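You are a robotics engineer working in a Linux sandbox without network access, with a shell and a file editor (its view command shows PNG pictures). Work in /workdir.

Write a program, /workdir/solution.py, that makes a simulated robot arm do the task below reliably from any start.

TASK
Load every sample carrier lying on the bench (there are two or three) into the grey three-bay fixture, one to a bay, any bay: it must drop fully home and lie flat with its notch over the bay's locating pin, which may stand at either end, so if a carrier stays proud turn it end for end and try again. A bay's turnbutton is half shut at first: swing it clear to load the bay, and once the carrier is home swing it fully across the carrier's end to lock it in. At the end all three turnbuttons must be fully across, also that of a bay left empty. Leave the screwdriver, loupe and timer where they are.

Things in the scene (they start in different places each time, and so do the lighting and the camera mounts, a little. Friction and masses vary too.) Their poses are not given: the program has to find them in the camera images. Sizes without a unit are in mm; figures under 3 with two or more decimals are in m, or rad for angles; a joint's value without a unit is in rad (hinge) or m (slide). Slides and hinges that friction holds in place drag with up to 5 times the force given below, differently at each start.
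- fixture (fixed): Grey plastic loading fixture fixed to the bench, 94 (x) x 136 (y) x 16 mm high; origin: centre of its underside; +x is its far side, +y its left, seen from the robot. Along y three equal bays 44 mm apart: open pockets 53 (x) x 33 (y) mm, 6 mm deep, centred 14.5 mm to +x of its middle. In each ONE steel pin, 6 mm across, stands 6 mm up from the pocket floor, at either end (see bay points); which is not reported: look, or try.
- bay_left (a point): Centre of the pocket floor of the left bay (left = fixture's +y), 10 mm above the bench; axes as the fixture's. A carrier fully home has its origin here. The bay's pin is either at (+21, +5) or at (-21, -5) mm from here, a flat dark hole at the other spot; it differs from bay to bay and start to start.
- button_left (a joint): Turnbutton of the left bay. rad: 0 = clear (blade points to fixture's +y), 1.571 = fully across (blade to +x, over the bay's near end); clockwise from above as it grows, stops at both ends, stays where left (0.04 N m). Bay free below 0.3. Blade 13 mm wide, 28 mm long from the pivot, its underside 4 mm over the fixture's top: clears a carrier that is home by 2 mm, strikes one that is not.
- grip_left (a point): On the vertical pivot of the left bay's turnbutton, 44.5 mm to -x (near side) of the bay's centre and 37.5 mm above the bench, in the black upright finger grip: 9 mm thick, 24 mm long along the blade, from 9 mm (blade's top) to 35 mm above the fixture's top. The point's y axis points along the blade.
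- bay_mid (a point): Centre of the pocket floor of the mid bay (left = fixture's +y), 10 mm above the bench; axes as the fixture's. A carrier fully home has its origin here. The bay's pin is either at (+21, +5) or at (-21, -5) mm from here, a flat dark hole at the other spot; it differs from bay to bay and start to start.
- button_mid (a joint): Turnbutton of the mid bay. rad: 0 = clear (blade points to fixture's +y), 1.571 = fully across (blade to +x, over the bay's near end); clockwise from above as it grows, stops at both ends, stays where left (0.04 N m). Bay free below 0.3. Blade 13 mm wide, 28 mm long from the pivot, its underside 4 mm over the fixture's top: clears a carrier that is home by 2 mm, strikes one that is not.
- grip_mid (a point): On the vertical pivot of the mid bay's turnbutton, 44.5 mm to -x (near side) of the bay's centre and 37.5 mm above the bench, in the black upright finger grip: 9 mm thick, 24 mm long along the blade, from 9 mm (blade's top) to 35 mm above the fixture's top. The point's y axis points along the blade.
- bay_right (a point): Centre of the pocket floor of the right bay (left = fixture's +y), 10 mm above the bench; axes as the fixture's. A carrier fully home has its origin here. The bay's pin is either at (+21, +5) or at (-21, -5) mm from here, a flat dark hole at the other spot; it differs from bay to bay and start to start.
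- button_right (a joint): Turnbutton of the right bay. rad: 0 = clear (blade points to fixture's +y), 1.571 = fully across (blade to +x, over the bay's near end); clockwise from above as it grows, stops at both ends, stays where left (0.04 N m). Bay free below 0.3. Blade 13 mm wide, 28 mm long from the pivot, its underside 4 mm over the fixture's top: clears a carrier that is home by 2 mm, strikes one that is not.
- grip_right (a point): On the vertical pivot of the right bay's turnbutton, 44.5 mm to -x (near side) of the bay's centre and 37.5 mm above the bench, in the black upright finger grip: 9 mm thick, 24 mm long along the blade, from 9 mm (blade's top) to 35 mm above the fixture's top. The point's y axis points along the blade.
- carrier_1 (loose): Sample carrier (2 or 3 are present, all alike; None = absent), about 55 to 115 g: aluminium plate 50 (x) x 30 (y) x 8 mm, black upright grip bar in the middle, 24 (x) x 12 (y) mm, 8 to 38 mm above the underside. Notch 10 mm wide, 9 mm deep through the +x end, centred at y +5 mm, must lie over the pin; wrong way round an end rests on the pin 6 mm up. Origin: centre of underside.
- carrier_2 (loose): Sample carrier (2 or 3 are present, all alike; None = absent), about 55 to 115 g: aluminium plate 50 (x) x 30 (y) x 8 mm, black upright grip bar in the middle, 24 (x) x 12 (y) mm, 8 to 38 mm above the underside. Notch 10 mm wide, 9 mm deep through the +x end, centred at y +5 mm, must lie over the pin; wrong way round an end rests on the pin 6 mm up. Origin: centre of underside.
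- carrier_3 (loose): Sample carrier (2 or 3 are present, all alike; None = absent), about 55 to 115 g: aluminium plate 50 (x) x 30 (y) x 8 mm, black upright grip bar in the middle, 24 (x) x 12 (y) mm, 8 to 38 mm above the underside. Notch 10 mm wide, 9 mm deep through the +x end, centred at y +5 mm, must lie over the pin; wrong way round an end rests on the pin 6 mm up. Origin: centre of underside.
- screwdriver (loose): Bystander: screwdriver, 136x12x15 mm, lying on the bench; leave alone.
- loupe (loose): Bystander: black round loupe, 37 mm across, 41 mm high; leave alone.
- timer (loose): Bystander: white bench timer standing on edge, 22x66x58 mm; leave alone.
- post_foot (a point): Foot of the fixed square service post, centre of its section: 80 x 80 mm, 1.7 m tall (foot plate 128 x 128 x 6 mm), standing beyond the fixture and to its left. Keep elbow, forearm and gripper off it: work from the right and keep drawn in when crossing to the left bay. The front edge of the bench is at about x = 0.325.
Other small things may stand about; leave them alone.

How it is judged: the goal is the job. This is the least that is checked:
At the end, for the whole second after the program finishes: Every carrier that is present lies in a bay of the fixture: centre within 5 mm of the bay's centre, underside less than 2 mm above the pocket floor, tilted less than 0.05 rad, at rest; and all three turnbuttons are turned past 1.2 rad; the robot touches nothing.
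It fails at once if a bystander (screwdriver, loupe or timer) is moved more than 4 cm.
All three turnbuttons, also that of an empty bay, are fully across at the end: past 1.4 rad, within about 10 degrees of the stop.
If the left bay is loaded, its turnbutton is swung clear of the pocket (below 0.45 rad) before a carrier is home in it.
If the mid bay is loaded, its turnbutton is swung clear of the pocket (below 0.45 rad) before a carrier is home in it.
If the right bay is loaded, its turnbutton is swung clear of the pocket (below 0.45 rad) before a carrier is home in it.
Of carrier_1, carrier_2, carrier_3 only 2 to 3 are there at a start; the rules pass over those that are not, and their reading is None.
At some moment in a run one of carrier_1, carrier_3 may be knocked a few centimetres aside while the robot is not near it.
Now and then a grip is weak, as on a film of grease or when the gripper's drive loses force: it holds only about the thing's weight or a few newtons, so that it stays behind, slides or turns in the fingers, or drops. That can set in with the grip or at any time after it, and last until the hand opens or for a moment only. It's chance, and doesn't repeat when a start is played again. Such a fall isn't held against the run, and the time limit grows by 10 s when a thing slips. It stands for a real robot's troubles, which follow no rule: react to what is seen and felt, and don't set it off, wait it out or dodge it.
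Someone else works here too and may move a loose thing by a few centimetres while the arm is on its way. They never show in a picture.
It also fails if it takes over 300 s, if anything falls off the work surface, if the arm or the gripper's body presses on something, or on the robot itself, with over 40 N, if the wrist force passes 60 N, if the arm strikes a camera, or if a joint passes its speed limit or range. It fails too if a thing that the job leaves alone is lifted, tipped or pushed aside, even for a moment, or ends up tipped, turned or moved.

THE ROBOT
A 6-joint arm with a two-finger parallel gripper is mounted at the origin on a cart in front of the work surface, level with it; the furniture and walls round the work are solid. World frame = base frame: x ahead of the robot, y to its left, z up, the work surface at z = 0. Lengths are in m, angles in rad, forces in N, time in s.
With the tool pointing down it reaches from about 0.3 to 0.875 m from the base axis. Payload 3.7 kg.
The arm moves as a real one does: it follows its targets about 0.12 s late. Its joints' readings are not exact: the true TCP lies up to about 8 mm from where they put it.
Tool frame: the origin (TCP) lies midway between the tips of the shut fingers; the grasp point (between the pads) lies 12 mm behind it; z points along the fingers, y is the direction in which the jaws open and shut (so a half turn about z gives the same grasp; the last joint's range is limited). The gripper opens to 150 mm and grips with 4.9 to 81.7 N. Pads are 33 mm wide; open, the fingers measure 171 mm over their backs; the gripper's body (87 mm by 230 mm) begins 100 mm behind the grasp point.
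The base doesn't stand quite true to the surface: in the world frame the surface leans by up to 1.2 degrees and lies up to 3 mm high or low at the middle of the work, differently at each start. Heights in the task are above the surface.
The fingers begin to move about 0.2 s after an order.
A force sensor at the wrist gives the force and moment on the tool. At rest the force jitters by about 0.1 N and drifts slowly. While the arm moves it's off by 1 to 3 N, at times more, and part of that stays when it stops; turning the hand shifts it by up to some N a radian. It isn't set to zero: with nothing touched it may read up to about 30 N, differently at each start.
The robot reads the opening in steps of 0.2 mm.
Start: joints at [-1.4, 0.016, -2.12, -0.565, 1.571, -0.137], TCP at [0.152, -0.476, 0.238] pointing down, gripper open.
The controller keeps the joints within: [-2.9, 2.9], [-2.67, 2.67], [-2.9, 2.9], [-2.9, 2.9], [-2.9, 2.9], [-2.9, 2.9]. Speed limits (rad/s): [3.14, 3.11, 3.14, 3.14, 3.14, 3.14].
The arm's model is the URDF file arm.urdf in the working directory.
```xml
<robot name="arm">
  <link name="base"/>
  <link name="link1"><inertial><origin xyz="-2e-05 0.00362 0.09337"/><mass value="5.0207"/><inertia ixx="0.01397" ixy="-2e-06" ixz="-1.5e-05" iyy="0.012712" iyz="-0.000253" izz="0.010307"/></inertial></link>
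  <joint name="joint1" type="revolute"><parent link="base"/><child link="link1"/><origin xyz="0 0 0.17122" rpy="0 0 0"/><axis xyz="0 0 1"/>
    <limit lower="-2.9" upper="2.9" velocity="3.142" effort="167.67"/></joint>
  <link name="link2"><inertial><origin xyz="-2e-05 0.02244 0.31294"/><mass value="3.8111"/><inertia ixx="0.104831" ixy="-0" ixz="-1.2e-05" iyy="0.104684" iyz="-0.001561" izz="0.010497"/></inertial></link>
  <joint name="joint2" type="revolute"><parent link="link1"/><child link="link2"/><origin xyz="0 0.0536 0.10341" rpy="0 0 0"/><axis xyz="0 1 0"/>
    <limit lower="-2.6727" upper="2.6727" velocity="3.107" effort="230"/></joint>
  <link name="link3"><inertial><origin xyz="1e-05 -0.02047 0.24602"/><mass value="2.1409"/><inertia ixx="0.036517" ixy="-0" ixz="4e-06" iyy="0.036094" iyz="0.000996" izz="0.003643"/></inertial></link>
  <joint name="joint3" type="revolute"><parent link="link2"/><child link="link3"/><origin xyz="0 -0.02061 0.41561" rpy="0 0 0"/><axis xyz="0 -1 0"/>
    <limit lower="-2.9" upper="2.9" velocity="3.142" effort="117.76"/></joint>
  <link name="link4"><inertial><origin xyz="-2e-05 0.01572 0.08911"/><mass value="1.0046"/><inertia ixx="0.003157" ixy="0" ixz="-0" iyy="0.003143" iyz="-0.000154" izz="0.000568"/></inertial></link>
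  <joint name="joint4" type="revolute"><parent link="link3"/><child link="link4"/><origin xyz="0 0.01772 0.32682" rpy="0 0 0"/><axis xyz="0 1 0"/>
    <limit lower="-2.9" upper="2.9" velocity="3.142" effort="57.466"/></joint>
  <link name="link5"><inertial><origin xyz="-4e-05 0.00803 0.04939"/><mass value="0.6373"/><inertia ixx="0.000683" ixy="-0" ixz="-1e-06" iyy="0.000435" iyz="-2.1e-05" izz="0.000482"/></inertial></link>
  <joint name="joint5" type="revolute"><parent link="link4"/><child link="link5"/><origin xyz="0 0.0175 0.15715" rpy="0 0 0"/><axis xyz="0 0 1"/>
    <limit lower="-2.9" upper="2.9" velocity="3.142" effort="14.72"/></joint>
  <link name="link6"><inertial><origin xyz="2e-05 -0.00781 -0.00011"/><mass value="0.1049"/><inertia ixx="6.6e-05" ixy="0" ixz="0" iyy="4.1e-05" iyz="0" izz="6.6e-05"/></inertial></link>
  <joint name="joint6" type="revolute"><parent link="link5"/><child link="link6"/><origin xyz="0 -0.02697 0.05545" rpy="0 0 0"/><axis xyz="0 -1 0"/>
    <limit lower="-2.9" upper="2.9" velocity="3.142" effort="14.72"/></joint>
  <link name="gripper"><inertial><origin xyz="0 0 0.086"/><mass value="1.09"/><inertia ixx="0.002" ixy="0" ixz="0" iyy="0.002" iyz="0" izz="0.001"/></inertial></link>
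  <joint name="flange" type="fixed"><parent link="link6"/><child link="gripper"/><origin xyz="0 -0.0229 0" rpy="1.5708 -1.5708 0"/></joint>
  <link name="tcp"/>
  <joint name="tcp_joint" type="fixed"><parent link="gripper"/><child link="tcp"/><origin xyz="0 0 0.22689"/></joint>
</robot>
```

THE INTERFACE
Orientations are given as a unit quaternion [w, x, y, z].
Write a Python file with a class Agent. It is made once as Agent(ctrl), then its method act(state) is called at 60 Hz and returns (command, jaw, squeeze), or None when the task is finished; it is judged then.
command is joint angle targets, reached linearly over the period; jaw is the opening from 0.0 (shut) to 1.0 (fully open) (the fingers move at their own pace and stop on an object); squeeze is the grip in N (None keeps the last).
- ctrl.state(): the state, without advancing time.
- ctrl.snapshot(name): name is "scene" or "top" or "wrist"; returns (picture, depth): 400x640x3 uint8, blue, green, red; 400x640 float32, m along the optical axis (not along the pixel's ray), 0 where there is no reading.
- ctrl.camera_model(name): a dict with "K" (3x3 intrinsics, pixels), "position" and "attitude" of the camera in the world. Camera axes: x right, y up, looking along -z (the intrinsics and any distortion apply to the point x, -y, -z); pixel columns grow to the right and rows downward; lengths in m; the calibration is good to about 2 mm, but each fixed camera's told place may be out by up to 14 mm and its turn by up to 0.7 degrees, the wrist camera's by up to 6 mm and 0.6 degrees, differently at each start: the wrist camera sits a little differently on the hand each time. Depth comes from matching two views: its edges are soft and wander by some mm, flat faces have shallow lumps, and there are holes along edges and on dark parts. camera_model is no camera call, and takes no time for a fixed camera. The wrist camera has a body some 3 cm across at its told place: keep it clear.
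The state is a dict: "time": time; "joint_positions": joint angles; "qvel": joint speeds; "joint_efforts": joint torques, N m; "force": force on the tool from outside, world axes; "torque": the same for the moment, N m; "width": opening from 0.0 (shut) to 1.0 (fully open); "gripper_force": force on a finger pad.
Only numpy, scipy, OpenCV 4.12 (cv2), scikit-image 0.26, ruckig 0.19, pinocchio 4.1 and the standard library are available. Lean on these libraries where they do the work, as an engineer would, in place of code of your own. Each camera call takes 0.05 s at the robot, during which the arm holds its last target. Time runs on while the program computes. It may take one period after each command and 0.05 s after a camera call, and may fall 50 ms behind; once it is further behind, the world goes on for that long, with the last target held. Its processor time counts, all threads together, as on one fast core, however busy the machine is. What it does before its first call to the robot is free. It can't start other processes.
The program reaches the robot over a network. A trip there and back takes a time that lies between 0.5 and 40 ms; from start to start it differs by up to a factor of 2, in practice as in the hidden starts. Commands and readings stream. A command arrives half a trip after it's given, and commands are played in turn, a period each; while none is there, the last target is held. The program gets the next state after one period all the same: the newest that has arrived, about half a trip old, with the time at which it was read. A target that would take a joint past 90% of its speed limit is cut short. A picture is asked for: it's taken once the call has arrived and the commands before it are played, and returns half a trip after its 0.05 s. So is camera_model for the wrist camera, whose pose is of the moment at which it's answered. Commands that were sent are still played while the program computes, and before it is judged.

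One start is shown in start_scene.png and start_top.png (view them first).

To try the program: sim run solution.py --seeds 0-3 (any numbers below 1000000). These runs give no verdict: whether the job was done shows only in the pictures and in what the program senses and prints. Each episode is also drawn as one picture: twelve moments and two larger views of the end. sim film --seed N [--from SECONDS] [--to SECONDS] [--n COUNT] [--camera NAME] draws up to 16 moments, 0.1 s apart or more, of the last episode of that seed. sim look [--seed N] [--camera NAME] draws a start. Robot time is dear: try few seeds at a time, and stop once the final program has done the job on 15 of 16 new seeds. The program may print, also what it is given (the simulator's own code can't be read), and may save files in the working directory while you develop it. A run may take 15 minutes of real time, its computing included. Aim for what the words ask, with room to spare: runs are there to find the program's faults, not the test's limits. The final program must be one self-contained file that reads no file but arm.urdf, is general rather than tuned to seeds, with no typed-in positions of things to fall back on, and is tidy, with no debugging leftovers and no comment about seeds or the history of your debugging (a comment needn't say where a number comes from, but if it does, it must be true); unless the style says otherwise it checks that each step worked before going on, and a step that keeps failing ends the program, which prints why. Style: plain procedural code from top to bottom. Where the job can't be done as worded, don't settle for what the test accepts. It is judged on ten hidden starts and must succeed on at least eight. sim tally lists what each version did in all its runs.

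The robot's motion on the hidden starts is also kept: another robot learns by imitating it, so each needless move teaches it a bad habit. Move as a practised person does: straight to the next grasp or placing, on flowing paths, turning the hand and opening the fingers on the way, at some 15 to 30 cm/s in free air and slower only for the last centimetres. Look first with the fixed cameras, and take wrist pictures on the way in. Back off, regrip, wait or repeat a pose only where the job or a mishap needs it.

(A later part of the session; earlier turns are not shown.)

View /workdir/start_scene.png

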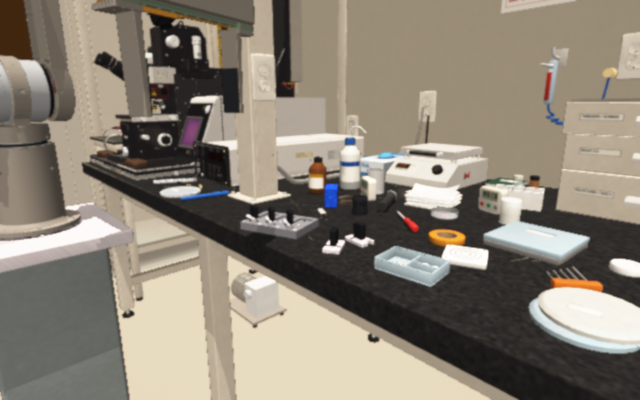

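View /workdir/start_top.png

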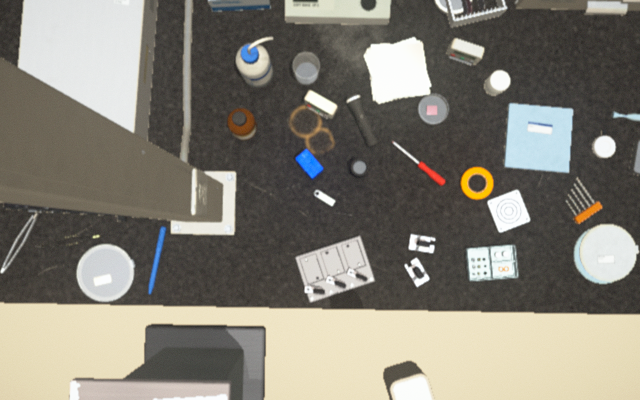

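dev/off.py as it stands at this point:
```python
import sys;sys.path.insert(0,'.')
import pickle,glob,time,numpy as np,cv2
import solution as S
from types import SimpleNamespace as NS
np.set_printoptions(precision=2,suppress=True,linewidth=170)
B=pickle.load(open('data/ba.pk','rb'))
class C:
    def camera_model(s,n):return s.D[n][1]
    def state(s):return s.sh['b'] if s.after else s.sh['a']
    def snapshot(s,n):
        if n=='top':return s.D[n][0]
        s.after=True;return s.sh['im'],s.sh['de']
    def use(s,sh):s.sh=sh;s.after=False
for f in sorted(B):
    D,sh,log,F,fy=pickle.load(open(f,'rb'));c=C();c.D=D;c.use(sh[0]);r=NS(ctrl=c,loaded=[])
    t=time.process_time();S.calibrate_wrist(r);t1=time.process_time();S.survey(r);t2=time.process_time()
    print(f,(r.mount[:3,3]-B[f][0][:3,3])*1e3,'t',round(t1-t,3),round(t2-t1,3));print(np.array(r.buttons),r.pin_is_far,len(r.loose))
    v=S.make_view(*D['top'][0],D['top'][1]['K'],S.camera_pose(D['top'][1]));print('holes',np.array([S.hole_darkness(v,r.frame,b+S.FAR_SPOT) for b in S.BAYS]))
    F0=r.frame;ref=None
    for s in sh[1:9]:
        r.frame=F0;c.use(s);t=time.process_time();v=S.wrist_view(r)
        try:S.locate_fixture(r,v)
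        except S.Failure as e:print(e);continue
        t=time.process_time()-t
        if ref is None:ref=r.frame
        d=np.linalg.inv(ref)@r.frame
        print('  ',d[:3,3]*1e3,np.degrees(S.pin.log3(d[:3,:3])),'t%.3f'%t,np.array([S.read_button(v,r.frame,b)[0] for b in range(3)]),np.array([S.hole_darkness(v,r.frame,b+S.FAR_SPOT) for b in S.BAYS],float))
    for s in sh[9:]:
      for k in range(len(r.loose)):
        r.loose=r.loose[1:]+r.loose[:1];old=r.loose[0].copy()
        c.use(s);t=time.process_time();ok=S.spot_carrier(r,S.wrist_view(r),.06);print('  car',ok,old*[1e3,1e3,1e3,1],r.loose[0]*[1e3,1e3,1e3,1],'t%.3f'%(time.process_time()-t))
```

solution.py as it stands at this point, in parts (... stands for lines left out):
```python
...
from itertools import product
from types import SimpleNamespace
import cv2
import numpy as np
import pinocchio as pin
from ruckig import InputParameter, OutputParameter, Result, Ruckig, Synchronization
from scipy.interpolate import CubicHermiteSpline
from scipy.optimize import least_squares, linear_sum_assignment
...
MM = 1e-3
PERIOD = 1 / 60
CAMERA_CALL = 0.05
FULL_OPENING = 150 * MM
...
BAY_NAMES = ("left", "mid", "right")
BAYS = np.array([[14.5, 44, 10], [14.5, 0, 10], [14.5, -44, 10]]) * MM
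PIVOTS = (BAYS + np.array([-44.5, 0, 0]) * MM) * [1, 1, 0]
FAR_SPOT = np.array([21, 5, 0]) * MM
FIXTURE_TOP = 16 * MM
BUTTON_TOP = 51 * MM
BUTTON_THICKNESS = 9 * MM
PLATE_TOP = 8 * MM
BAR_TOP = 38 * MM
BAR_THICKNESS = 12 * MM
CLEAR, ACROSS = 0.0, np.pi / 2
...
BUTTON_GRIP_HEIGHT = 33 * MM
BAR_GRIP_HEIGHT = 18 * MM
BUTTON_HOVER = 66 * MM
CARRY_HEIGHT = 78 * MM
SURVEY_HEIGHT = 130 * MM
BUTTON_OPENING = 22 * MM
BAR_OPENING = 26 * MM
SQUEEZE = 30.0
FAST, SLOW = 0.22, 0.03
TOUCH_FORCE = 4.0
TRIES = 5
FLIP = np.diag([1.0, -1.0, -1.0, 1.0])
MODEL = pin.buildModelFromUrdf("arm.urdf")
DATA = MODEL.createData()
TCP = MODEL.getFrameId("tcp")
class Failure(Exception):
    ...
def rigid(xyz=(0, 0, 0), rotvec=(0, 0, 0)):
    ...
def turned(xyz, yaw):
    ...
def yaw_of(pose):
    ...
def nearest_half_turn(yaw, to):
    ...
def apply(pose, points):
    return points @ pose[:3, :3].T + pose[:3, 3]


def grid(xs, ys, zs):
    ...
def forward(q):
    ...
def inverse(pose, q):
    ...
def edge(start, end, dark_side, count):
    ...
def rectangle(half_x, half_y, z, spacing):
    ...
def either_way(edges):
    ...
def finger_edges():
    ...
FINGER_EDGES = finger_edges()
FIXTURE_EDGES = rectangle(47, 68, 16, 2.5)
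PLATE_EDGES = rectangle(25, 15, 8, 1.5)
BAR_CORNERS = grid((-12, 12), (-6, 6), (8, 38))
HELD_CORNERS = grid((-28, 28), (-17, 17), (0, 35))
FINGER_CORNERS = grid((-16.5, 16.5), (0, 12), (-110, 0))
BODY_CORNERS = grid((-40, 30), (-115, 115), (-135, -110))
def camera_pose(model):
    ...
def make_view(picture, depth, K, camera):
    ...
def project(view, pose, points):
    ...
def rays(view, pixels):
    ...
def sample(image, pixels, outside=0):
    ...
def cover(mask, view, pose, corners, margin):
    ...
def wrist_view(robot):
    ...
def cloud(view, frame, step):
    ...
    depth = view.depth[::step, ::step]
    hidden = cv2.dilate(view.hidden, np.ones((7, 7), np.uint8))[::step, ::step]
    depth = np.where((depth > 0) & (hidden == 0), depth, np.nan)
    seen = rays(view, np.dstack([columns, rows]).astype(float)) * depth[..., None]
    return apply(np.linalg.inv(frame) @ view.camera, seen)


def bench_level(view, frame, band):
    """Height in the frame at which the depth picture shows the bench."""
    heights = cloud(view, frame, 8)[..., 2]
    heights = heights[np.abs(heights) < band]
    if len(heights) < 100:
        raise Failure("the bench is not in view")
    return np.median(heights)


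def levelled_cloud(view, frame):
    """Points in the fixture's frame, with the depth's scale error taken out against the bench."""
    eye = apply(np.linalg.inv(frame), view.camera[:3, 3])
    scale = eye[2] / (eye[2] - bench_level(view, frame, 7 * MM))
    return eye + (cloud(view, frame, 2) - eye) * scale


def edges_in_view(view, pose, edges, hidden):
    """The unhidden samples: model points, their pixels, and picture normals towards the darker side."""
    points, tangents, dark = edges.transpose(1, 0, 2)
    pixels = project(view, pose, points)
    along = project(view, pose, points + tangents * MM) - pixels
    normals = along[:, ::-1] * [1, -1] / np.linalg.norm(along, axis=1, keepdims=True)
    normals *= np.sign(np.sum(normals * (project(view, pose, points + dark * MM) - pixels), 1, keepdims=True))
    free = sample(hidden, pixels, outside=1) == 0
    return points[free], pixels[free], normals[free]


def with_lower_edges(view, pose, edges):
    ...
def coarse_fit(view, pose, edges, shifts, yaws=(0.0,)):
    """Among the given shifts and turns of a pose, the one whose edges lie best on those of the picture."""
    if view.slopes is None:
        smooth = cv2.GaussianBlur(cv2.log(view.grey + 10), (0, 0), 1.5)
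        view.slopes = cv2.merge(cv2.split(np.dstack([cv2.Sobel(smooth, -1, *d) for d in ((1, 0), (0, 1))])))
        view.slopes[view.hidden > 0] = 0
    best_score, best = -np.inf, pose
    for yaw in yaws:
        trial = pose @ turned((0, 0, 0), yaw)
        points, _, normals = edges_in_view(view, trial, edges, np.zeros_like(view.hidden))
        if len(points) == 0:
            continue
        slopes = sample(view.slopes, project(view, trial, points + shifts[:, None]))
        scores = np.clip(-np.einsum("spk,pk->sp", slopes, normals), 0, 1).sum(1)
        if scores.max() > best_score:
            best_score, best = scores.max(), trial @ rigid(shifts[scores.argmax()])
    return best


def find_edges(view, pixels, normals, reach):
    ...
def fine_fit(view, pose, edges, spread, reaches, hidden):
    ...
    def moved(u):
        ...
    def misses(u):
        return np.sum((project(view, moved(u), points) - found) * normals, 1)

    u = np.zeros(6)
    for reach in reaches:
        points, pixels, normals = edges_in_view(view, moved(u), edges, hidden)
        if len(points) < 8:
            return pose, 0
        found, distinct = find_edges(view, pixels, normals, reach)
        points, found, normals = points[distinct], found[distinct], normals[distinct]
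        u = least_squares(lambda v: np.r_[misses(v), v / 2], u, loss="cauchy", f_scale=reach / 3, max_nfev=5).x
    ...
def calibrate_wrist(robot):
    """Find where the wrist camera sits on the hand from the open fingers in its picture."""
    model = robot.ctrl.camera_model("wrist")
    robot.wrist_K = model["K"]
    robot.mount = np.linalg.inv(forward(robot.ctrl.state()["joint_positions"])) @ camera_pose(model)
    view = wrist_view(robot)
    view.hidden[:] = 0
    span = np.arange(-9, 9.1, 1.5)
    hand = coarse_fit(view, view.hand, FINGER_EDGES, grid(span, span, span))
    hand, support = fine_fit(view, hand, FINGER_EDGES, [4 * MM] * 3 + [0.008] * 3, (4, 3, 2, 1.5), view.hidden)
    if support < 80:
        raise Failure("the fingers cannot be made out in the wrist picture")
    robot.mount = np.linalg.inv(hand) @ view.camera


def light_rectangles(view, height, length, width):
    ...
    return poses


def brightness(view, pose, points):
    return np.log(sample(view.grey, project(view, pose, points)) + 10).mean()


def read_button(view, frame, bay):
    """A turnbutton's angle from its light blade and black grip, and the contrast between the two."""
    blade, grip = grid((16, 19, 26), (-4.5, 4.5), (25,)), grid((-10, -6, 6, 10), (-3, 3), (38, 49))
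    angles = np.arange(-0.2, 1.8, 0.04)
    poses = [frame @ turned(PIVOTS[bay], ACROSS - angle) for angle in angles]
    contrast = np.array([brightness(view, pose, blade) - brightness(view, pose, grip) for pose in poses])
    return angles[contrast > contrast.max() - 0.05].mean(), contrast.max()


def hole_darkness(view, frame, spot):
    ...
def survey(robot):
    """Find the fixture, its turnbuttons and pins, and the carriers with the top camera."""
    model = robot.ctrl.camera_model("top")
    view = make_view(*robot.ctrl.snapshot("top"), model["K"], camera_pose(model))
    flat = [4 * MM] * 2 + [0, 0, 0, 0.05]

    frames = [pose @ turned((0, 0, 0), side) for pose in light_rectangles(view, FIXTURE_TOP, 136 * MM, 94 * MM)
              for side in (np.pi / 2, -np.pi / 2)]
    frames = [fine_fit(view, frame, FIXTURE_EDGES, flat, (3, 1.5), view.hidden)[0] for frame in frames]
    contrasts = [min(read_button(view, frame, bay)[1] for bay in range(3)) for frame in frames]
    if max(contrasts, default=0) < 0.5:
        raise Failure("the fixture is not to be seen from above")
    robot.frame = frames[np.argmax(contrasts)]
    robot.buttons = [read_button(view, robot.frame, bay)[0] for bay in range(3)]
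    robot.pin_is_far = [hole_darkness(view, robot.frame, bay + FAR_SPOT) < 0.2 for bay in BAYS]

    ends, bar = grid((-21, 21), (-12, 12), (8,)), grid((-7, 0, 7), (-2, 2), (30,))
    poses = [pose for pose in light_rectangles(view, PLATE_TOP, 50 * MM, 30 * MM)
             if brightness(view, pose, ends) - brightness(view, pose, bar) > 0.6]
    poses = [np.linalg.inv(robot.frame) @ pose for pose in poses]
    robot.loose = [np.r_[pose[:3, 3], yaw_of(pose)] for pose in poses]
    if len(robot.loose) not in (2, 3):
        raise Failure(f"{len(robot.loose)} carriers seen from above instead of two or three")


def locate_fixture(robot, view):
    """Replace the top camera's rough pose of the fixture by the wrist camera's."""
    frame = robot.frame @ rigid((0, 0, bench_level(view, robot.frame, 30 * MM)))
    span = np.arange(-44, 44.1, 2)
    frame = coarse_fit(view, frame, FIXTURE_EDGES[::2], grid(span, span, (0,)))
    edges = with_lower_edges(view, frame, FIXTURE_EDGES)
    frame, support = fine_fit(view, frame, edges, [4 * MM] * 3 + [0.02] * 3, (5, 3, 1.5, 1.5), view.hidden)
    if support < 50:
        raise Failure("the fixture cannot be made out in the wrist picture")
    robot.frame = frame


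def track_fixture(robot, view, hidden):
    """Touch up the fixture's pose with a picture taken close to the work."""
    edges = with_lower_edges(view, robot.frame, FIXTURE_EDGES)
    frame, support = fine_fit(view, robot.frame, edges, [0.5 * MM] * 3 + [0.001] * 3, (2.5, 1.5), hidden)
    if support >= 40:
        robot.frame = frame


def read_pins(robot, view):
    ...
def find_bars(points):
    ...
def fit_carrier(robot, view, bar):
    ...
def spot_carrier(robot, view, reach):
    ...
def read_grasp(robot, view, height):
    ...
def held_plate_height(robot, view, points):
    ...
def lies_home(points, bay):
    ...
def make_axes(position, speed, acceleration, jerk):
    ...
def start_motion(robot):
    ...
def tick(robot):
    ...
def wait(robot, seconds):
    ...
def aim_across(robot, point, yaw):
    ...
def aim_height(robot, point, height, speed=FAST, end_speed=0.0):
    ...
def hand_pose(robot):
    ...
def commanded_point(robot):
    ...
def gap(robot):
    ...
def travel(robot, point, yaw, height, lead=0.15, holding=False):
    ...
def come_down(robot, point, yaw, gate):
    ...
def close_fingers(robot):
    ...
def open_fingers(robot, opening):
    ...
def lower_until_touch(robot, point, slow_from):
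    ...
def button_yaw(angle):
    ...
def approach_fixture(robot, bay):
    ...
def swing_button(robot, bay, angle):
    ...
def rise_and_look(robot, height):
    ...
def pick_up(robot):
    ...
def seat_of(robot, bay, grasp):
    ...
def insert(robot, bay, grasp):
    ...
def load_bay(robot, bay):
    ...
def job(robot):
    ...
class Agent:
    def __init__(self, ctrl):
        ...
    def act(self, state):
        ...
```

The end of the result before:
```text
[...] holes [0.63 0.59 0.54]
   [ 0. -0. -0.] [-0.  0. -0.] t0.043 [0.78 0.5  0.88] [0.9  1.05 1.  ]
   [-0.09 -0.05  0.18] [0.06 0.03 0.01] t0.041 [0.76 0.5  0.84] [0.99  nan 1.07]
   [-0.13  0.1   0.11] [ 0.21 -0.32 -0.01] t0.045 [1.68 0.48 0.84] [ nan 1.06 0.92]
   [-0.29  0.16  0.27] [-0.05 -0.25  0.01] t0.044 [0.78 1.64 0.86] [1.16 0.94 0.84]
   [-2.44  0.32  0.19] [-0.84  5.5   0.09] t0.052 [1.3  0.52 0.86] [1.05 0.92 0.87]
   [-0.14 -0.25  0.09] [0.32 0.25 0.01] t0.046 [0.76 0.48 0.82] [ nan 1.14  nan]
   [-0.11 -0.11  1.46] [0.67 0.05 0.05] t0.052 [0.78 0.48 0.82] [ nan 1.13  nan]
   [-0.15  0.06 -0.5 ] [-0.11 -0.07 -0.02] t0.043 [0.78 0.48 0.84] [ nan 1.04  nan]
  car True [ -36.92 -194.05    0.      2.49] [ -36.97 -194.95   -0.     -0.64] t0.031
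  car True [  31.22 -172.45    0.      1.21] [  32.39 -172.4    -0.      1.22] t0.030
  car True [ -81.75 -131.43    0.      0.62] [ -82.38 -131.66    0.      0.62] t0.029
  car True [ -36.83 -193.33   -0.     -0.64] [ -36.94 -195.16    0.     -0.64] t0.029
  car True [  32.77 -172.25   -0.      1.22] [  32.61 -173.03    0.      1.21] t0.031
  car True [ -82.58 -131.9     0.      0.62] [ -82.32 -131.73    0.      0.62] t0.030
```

```bash
cd /workdir; python - <<'E'
s=open('solution.py').read()
a=s.index("def bench_level");b=s.index("def edges_in_view")
s=s[:a]+'''def bench_plane(view, frame, band):
    """The frame, moved by less than band onto the bench as the depth picture shows it."""
    points = cloud(view, frame, 8).reshape(-1, 3)
    points = points[(np.abs(points[:, 2]) < band) & (np.linalg.norm(points[:, :2], axis=1) < 0.35)]
    if len(points) < 100:
        raise Failure("the bench is not in view")
    terms = np.c_[points[:, :2], np.ones(len(points))]
    plane = np.array([0, 0, np.median(points[:, 2])])
    for tolerance in (8 * MM, 5 * MM, 3 * MM, 2 * MM):
        on_bench = np.abs(points[:, 2] - terms @ plane) < tolerance
        plane = np.linalg.lstsq(terms[on_bench], points[on_bench, 2])[0]
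    return frame @ rigid((0, 0, plane[2]), (plane[1], -plane[0], 0))


def levelled_cloud(view, frame):
    """Points in the fixture's frame, with the depth's scale error taken out against the bench."""
    seen = bench_plane(view, frame, 12 * MM)
    eye, seen_eye = (apply(np.linalg.inv(f), view.camera[:3, 3]) for f in (frame, seen))
    return eye + (cloud(view, seen, 2) - seen_eye) * eye[2] / seen_eye[2]


'''+s[b:]
s=s.replace("frame = robot.frame @ rigid((0, 0, bench_level(view, robot.frame, 30 * MM)))","frame = bench_plane(view, robot.frame, 30 * MM)")
s=s.replace("[4 * MM] * 3 + [0.02] * 3, (5, 3, 1.5, 1.5)","[3 * MM] * 3 + [0, 0, 0.02], (5, 3, 1.5, 1.5)")
s=s.replace("[0.5 * MM] * 3 + [0.001] * 3","[0.5 * MM] * 2 + [0.2 * MM, 0, 0, 0.001]")
s=s.replace("""    span = np.arange(-9, 9.1, 1.5)
    hand = coarse_fit(view, view.hand, FINGER_EDGES, grid(span, span, span))""","""    span = np.arange(-9, 9.1, 1.5)
    hand = coarse_fit(view, view.hand, FINGER_EDGES[::3], grid(span, span, span[::2]))""").replace("(4, 3, 2, 1.5), view.hidden)","(4, 4, 3, 2, 1.5), view.hidden)").replace("max_nfev=5","max_nfev=8")
s=s.replace("""    poses = [pose for pose in light_rectangles(view, PLATE_TOP, 50 * MM, 30 * MM)
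             if brightness(view, pose, ends) - brightness(view, pose, bar) > 0.6]
    poses = [np.linalg.inv(robot.frame) @ pose for pose in poses]
    robot.loose = [np.r_[pose[:3, 3], yaw_of(pose)] for pose in poses]
""","""    robot.loose = []
    for pose in light_rectangles(view, PLATE_TOP, 50 * MM, 30 * MM):
        is_low = height_step(view, pose, ends, 1.8 * ends) < 15 * MM
        if is_low and brightness(view, pose, ends) - brightness(view, pose, bar) > 0.6:
            pose = np.linalg.inv(robot.frame) @ pose
            robot.loose.append(np.r_[pose[:3, 3], yaw_of(pose)])
""")
s=s.replace('''def read_button(''','''def height_step(view, pose, inner, outer):
    """How much nearer to the camera some points of a thing are than others around it."""
    pixels = [project(view, pose, points).round() for points in (outer, inner)]
    return np.subtract(*(np.median(sample(view.depth, spots)) for spots in pixels))


def read_button(''')
s=s.replace("cv2.merge(cv2.split(np.dstack([cv2.Sobel(smooth, -1, *d) for d in ((1, 0), (0, 1))])))","np.dstack([cv2.Sobel(smooth, -1, 1, 0), cv2.Sobel(smooth, -1, 0, 1)])")
s=s.replace("    return points @ pose[:3, :3].T + pose[:3, 3]","    return (points.reshape(-1, 3) @ pose[:3, :3].T + pose[:3, 3]).reshape(points.shape)")
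open('solution.py','w').write(s)
E
sed -i "s/if ref is None:ref=r.frame/if ref is None:ref=r.frame;print('tilt',np.degrees(S.pin.log3((S.turned([0,0,0],-fy)@ref)[:3,:3])),np.degrees(B[f][1][9:]))/" dev/off.py
export OMP_NUM_THREADS=1 OPENBLAS_NUM_THREADS=1; python dev/off.py | cut -c1-110 | grep -v holes
```

```text
data/c1_44142.pk [-1.13 -1.27  1.92] t 0.087 0.153
[0.66 0.44 0.84] [np.False_, np.False_, np.True_] 2
tilt [ 0.32 -1.06 -0.13] [ 0.46 -1.04 -0.06]
   [-0.  0.  0.] [ 0. -0. -0.] t0.152 [0.66 0.42 0.86] [ 0.96  0.97 -0.17]
   [ 0.05 -0.06 -0.13] [ 0.09 -0.01  0.01] t0.064 [0.66 0.36 0.86] [nan nan nan]
   [ 0.03 -0.11 -0.36] [-0.04 -0.17  0.1 ] t0.070 [0.72 0.8  0.86] [  nan   nan -0.17]
   [0.21 0.01 0.11] [ 0.05 -0.39  0.01] t0.042 [0.64 0.5  0.88] [ 0.29  0.93 -0.19]
   [ 0.07  0.06 -0.41] [ 0.28 -0.4   0.06] t0.046 [0.68 1.58 0.54] [ 0.93  0.91 -0.18]
   [-0.1   0.03 -0.12] [0.27 0.12 0.02] t0.041 [0.66 0.46 0.88] [0.92  nan  nan]
   [-0.11  0.19 -0.18] [0.29 0.12 0.03] t0.041 [0.66 0.44 0.84] [0.96  nan  nan]
   [-0.38  0.5   0.16] [0.25 0.16 0.1 ] t0.043 [0.66 0.48 0.86] [0.92  nan  nan]
  car True [  -2.62 -178.45    0.      0.02] [  -3.08 -177.24    0.      0.05] t0.031
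  car True [ -57.86 -109.74    0.      2.35] [ -56.96 -110.86    0.     -0.79] t0.029
  car True [  -2.89 -177.2     0.      0.05] [  -3.21 -179.17    0.      0.03] t0.030
  car True [ -61.2  -108.79    0.     -0.79] [ -57.05 -112.58    0.     -0.84] t0.031
data/c1_44268.pk [-4.97 -1.58 -6.51] t 0.044 0.148
[0.9  0.4  0.62] [np.True_, np.False_, np.False_] 3
tilt [ 1.31 -0.11  0.35] [ 1.61 -0.25  0.15]
   [0. 0. 0.] [-0. -0. -0.] t0.042 [0.88 0.4  0.76] [ nan  nan 0.87]
   [-0.02  0.06  0.2 ] [ 0.02 -0.03  0.01] t0.044 [0.92 0.38 0.76] [nan nan  1.]
   [ 0.09  0.08 -0.09] [ 0.07 -0.29  0.02] t0.046 [1.29 1.74 0.76] [ nan  nan 0.89]
   [0.22 0.34 0.24] [ 0.23 -0.48  0.02] t0.046 [-0.06  0.4   0.78] [-0.17  0.86  0.73]
   [-0.    0.53 -0.01] [ 0.54 -0.46  0.04] t0.046 [0.92 1.42 1.7 ] [-0.27  0.87  0.91]
   [-0.28  0.07 -0.16] [ 0.24  0.21 -0.01] t0.047 [0.9  0.4  0.76] [ nan 0.96  nan]
   [-0.54  0.16 -1.4 ] [0.24 0.18 0.03] t0.051 [0.9  0.4  0.74] [ nan 0.95  nan]
   [-0.7   0.4   0.04] [ 0.23  0.22 -0.1 ] t0.047 [0.9  0.42 0.76] [ nan 0.89  nan]
  car True [  -4.44 -196.88    0.      2.44] [  -3.77 -199.17    0.     -0.69] t0.032
  car True [  55.36 -162.44    0.      0.2 ] [  56.58 -163.11    0.      0.2 ] t0.035
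  car True [ -67.72 -148.66    0.      2.49] [ -67.98 -149.      0.     -0.65] t0.031
  car True [  -4.1  -197.48    0.     -0.69] [  -3.14 -199.61    0.     -0.69] t0.032
  car True [  54.37 -162.61    0.      0.2 ] [  57.45 -163.39    0.      0.21] t0.032
  car True [ -69.13 -148.87    0.     -0.65] [ -67.43 -149.53    0.     -0.65] t0.035
data/c1_44977.pk [ 4.   -0.89 -1.33] t 0.04 0.168
[0.5  0.98 0.86] [np.False_, np.True_, np.True_] 2
tilt [ 1.21 -0.22 -0.01] [ 1.31 -0.41 -0.25]
   [-0. -0.  0.] [ 0. -0.  0.] t0.044 [0.54 1.   0.86] [ 0.71 -0.03 -0.12]
   [-0.03 -0.09  0.03] [ 0.04 -0.01 -0.01] t0.044 [0.54 1.04 0.88] [  nan  0.04 -0.1 ]
   [-0.03 -0.1  -0.31] [ 0.01 -0.15 -0.01] t0.044 [0.13 1.6  0.88] [ nan  nan -0.1]
   [-0.04  0.12 -0.16] [ 0.13 -0.29  0.04] t0.043 [1.02 1.02 0.9 ] [  nan -0.09 -0.32]
   [-0.4   0.04 -0.48] [ 0.31 -0.36  0.  ] t0.050 [0.56 1.   1.24] [ 1.03 -0.17 -0.19]
   [-0.32 -0.18  0.02] [ 0.19  0.15 -0.15] t0.043 [0.58 1.04 0.88] [ 0.94 -0.01   nan]
   [-0.36 -0.07 -0.6 ] [ 0.21  0.13 -0.11] t0.045 [0.56 1.06 0.88] [ 0.94 -0.05   nan]
   [-0.5   0.27  0.07] [ 0.18  0.13 -0.06] t0.043 [0.54 1.04 0.88] [ 0.93 -0.1  -0.14]
  car True [  89.06 -131.67    0.     -0.09] [ 102.87 -144.76    0.     -0.09] t0.034
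  car True [  20.36 -174.15    0.      1.82] [  20.71 -174.87    0.     -1.29] t0.033
  car True [ 104.35 -144.31    0.     -0.09] [ 103.14 -146.48    0.     -0.1 ] t0.036
  car True [  19.44 -173.95    0.     -1.29] [  20.69 -174.81   -0.     -1.31] t0.034
data/c1_47200.pk [ 2.35 -3.19  1.04] t 0.047 0.141
[0.84 0.66 0.46] [np.False_, np.True_, np.False_] 3
tilt [1.12 0.15 0.42] [1.3  0.04 0.59]
   [ 0.  0. -0.] [0. 0. 0.] t0.041 [0.9  0.68 0.5 ] [ 0.98 -0.1   0.84]
   [ 0.09 -0.1   0.21] [-0.04  0.02 -0.  ] t0.043 [0.92 0.68 0.5 ] [ nan  nan 0.97]
   [ 0.16 -0.35 -0.05] [-0.05 -0.19  0.02] t0.047 [-0.06 -0.14  0.48] [ nan  nan 0.92]
   [0.76 0.03 0.73] [ 0.02 -0.44 -0.17] t0.045 [1.68 0.7  0.48] [ 0.97 -0.3   0.92]
   [ 0.14  0.04 -0.15] [ 0.27 -0.51  0.02] t0.051 [0.9  0.72 1.6 ] [ 0.92 -0.08  1.02]
   [-0.97 -0.05  0.1 ] [0.22 0.12 0.1 ] t0.048 [0.9  0.68 0.52] [1.04 0.16  nan]
   [-1.    0.11  0.16] [0.23 0.15 0.08] t0.050 [0.9 0.7 0.5] [ nan 0.13  nan]
   [-1.02  0.44  0.34] [0.2  0.14 0.03] t0.047 [0.9 0.7 0.5] [ 1.   -0.02   nan]
  car True [  11.09 -174.8     0.     -0.04] [  11.12 -173.11    0.     -0.03] t0.039
  car True [  92.39 -124.48    0.      1.05] [  90.24 -125.89    0.      1.06] t0.034
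  car True [ -41.15 -130.45    0.      0.53] [ -41.05 -130.95    0.      0.56] t0.033
  car True [  12.32 -172.88    0.     -0.03] [  11.95 -175.6     0.     -0.04] t0.035
  car False [  92.39 -124.48    0.      1.06] [  92.39 -124.48    0.      1.06] t0.011
  car True [ -41.45 -129.56    0.      0.56] [ -39.99 -132.95    0.      0.56] t0.035
data/c1_48115.pk [-2.12 -2.29 -7.  ] t 0.04 0.15
[0.78 0.82 1.06] [np.False_, np.True_, np.True_] 2
tilt [0.58 1.05 1.03] [0.64 0.58 0.81]
   [ 0.  0. -0.] [-0.  0.  0.] t0.041 [0.61 0.84 1.06] [ 0.99   nan -0.37]
   [ 0.14 -0.21  0.2 ] [ 0.   -0.03 -0.  ] t0.041 [0.4  0.84 1.06] [  nan   nan -0.19]
   [ 0.31  0.22 -0.15] [-0.08 -0.15 -0.02] t0.046 [0.78 0.88 1.06] [  nan   nan -0.22]
   [0.08 0.72 0.05] [-0.07 -0.36 -0.04] t0.042 [1.76 0.86 1.08] [ 0.92 -0.25 -0.24]
   [-0.38  0.81 -0.05] [ 0.06 -0.5  -0.03] t0.045 [0.76 0.86 1.06] [ 0.91 -0.06 -0.07]
   [-0.23 -0.54 -0.24] [ 0.24  0.   -0.01] t0.050 [0.78 0.84 1.06] [nan nan nan]
   [-0.26 -0.42  1.05] [ 0.26 -0.04 -0.03] t0.047 [0.78 0.82 1.06] [  nan -0.14   nan]
   [-0.43  0.07 -0.54] [ 0.25 -0.   -0.02] t0.054 [0.78 0.86 1.06] [  nan -0.21   nan]
  car True [   6.8  -189.04    0.     -0.25] [   6.96 -190.8     0.     -0.24] t0.031
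  car True [ -55.91 -141.62    0.      0.57] [ -56.22 -142.75    0.      0.57] t0.032
  car True [   7.64 -189.35    0.     -0.24] [   6.76 -190.64   -0.     -0.24] t0.032
  car True [ -57.41 -140.69    0.      0.57] [ -56.46 -142.45   -0.      0.57] t0.034
data/c1_48394.pk [1.56 3.57 0.28] t 0.04 0.163
[0.78 0.5  0.86] [np.False_, np.False_, np.False_] 3
tilt [ 0.95  0.83 -0.04] [1.03 0.74 0.11]
   [-0.  0. -0.] [-0.  0. -0.] t0.040 [0.78 0.5  0.84] [0.9  1.05 1.  ]
   [-0.09 -0.06  0.14] [-0.01  0.02  0.01] t0.041 [0.76 0.5  0.84] [0.99  nan 1.07]
   [-0.14  0.08  0.12] [-0.05 -0.13 -0.02] t0.042 [1.68 0.48 0.84] [ nan 1.06 0.92]
   [-0.3   0.21  0.1 ] [ 0.12 -0.27 -0.02] t0.042 [0.78 1.62 0.86] [1.16 0.94 0.84]
   [-0.54  0.09  0.03] [ 0.29 -0.33 -0.02] t0.043 [0.83 0.52 0.84] [1.03 0.91 0.88]
   [-0.12 -0.26 -0.01] [ 0.15  0.17 -0.  ] t0.049 [0.78 0.48 0.82] [ nan 1.14  nan]
   [-0.16 -0.13  1.29] [ 0.17  0.16 -0.03] t0.051 [0.78 0.48 0.82] [ nan 1.13  nan]
   [-0.3   0.1  -0.19] [ 0.2   0.17 -0.03] t0.041 [0.76 0.48 0.84] [ nan 1.04  nan]
  car True [ -36.92 -194.05    0.      2.49] [ -36.69 -195.16    0.     -0.64] t0.035
  car True [  31.08 -171.72    0.      1.21] [  32.82 -172.8    -0.      1.22] t0.034
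  car True [ -81.94 -130.67    0.      0.62] [ -82.26 -131.61   -0.      0.62] t0.034
  car True [ -37.01 -192.6     0.     -0.64] [ -36.67 -195.21    0.     -0.64] t0.033
  car True [  31.53 -171.01   -0.      1.22] [  33.15 -172.92   -0.      1.21] t0.035
  car True [ -83.95 -130.59   -0.      0.62] [ -82.18 -131.75   -0.      0.62] t0.033
```

```bash
cd /workdir; cat > dev/wrap.txt <<'E'

import pickle as _pk, traceback as _tb, builtins as _b
_now=[0]
def print(*a): _b.print('%.2f'%_now[0],*a)
_Agent=Agent
class _Ctrl:
    def __init__(s,c): s.c=c;s.shots=[];s.models={}
    def state(s): return s.c.state()
    def camera_model(s,n): s.models[n]=s.c.camera_model(n);return s.models[n]
    def snapshot(s,n):
        a=s.c.state();p=s.c.snapshot(n);r=s.robot
        s.shots.append(dict(name=n,a=a,b=s.c.state(),im=p[0],de=p[1],frame=getattr(r,'frame',None),mount=getattr(r,'mount',None),loaded=list(r.loaded),loose=[c.copy() for c in getattr(r,'loose',[])]));return p
class Agent(_Agent):
    def __init__(s,c):
        s.c=_Ctrl(c);super().__init__(s.c);s.c.robot=s.robot;s.log=[]
    def act(s,st):
        _now[0]=st['time']
        try: r=super().act(st)
        except Exception: _b.print(_tb.format_exc());r=None
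        if r is None:
            n='data/r_%d.pk'%int(s.c.models['top']['position'][0]*1e6);print(n)
            _pk.dump((s.c.models,s.c.shots,s.log,getattr(s.robot,'frame',None)),open('/workdir/'+n,'wb'))
        else:
            g=s.job;names=[]
            while g is not None and hasattr(g,'gi_code'): names.append(g.gi_code.co_name);g=g.gi_yieldfrom
            s.log.append((st,r,names))
        return r
E
cat > dev/run.sh <<'E'
cd /workdir; cat solution.py dev/wrap.txt > dev/logged.py; sim run dev/logged.py --seeds $1
E
bash dev/run.sh 0-1
```

```text
seed 0: ran (59.0 s, 0.63 s of it while the program computed)
  peaks (forces smoothed over 0.04 s; joint_speed as a share of its limit): {'wrist_N': 58.87, 'joint_speed': 0.64}
  printed:
    13.63 plate -0.009080596467577765
    14.79 proud -0.0007823247719973281
    15.54 home (np.False_, array([-0.4,  2.6, -0.6]))
    15.54 The carrier for the left bay is not home; taking it again.
    20.76 plate -0.00952407918846776
    21.70 proud 0.00540264047613262
    21.70 The carrier stands 5 mm proud of the left bay; turning it end for end.
    23.93 plate -0.00953119538332109
    24.95 proud 0.005335433387431275
    24.95 The carrier stands 5 mm proud of the left bay; turning it end for end.
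    27.18 plate -0.010498058279261202
    28.29 proud 0.002619230497516868
    28.29 The carrier stands 3 mm proud of the left bay; turning it end for end.
    29.02 home (np.False_, array([ 3. ,  6.4, -2.7]))
    29.02 The carrier for the left bay is not home; taking it again.
    32.46 plate -0.009602335585162686
    33.40 proud 0.005319439564650114
    33.40 The carrier stands 5 mm proud of the left bay; turning it end for end.
    35.63 plate -0.008984318503025099
    36.60 proud 0.004852964841610546
    36.60 The carrier stands 5 mm proud of the left bay; turning it end for end.
    38.82 plate -0.00847659768558956
    39.79 proud 0.004275632368303896
    39.79 The carrier stands 4 mm proud of the left bay; turning it end for end.
    40.52 home (np.False_, array([3.2, 5.7, 0.9]))
    40.52 The carrier for the left bay is not home; taking it again.
    43.83 plate -0.00689303313571156
    43.83 The carrier has slid in the fingers.
    44.77 proud 0.006097965749147186
    44.77 The carrier stands 6 mm proud of the left bay; turning it end for end.
    47.02 plate -0.005726175469099495
    48.00 proud 0.004914376528055875
    48.00 The carrier stands 5 mm proud of the left bay; turning it end for end.
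    50.23 plate -0.005352806499111511
    51.27 proud 0.004482718260631104
    51.27 The carrier stands 4 mm proud of the left bay; turning it end for end.
    52.02 home (np.False_, array([3.4, 0.5, 6.1]))
    52.02 The carrier for the left bay is not home; taking it again.
    55.56 plate -0.01285129948622405
    55.56 The carrier has slid in the fingers.
    56.77 proud -0.00090011873889069
    57.51 home (np.False_, array([ 2.6, -5.9,  7.1]))
    57.51 The carrier for the left bay is not home; taking it again.
    57.51 Stopped: no carrier will go home in the left bay.
    57.51 data/r_472004.pk
seed 1: ran (56.56 s, 0.57 s of it while the program computed)
  peaks (forces smoothed over 0.04 s; joint_speed as a share of its limit): {'wrist_N': 54.3, 'joint_speed': 0.65}; upsets: ['carrier_3 knocked at 44.2 s']
  printed:
    13.21 plate -0.009314242765814579
    14.35 proud -0.0005850446845024476
    15.10 home (np.False_, array([-0.3, -2.6,  1.3]))
    15.10 The carrier for the left bay is not home; taking it again.
    18.56 plate -0.009562085483540154
    19.79 proud -0.0011455766577506132
    20.54 home (np.True_, array([-0.3,  0.5, -0.5]))
    24.29 plate -0.009617217610296436
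    25.43 proud -0.00042378909376247775
    26.18 home (np.False_, array([-0.1, -3. ,  3.3]))
    26.18 The carrier for the mid bay is not home; taking it again.
    29.55 plate -0.01029016729514634
    30.50 proud 0.005448110341734716
    30.50 The carrier stands 5 mm proud of the mid bay; turning it end for end.
    32.73 plate -0.01044019686959713
    33.83 proud 0.0007206259356513645
    34.58 home (np.False_, array([-0.3, -3.1,  4.2]))
    34.58 The carrier for the mid bay is not home; taking it again.
    36.18 plate -0.009406282300229163
    37.42 proud -0.0011262170213531437
    38.17 home (np.False_, array([-0.3, -2.7,  1.4]))
    38.17 The carrier for the mid bay is not home; taking it again.
    39.79 plate -0.010300041972338636
    40.88 proud 0.0005553848298719723
    41.63 home (np.False_, array([ 0.2, -2.8,  1.4]))
    41.63 The carrier for the mid bay is not home; taking it again.
    46.83 plate -0.009302066627406874
    47.80 proud 0.00498014026145472
    47.80 The carrier stands 5 mm proud of the mid bay; turning it end for end.
    50.02 plate -0.007383135728040752
    50.02 The carrier has slid in the fingers.
    50.96 proud 0.005777195415306621
    50.96 The carrier stands 6 mm proud of the mid bay; turning it end for end.
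    53.21 plate -0.005910219151643789
    54.21 proud 0.004349183456389304
    54.21 The carrier stands 4 mm proud of the mid bay; turning it end for end.
    54.94 home (np.False_, array([2.9, 6.2, 1.2]))
    54.94 The carrier for the mid bay is not home; taking it again.
    54.94 Stopped: no carrier will go home in the mid bay.
    54.94 data/r_483945.pk
seed 0 drawn, picture: /workdir/pics/film_10_0.png
seed 1 drawn, picture: /workdir/pics/film_10_1.png
2 run
```

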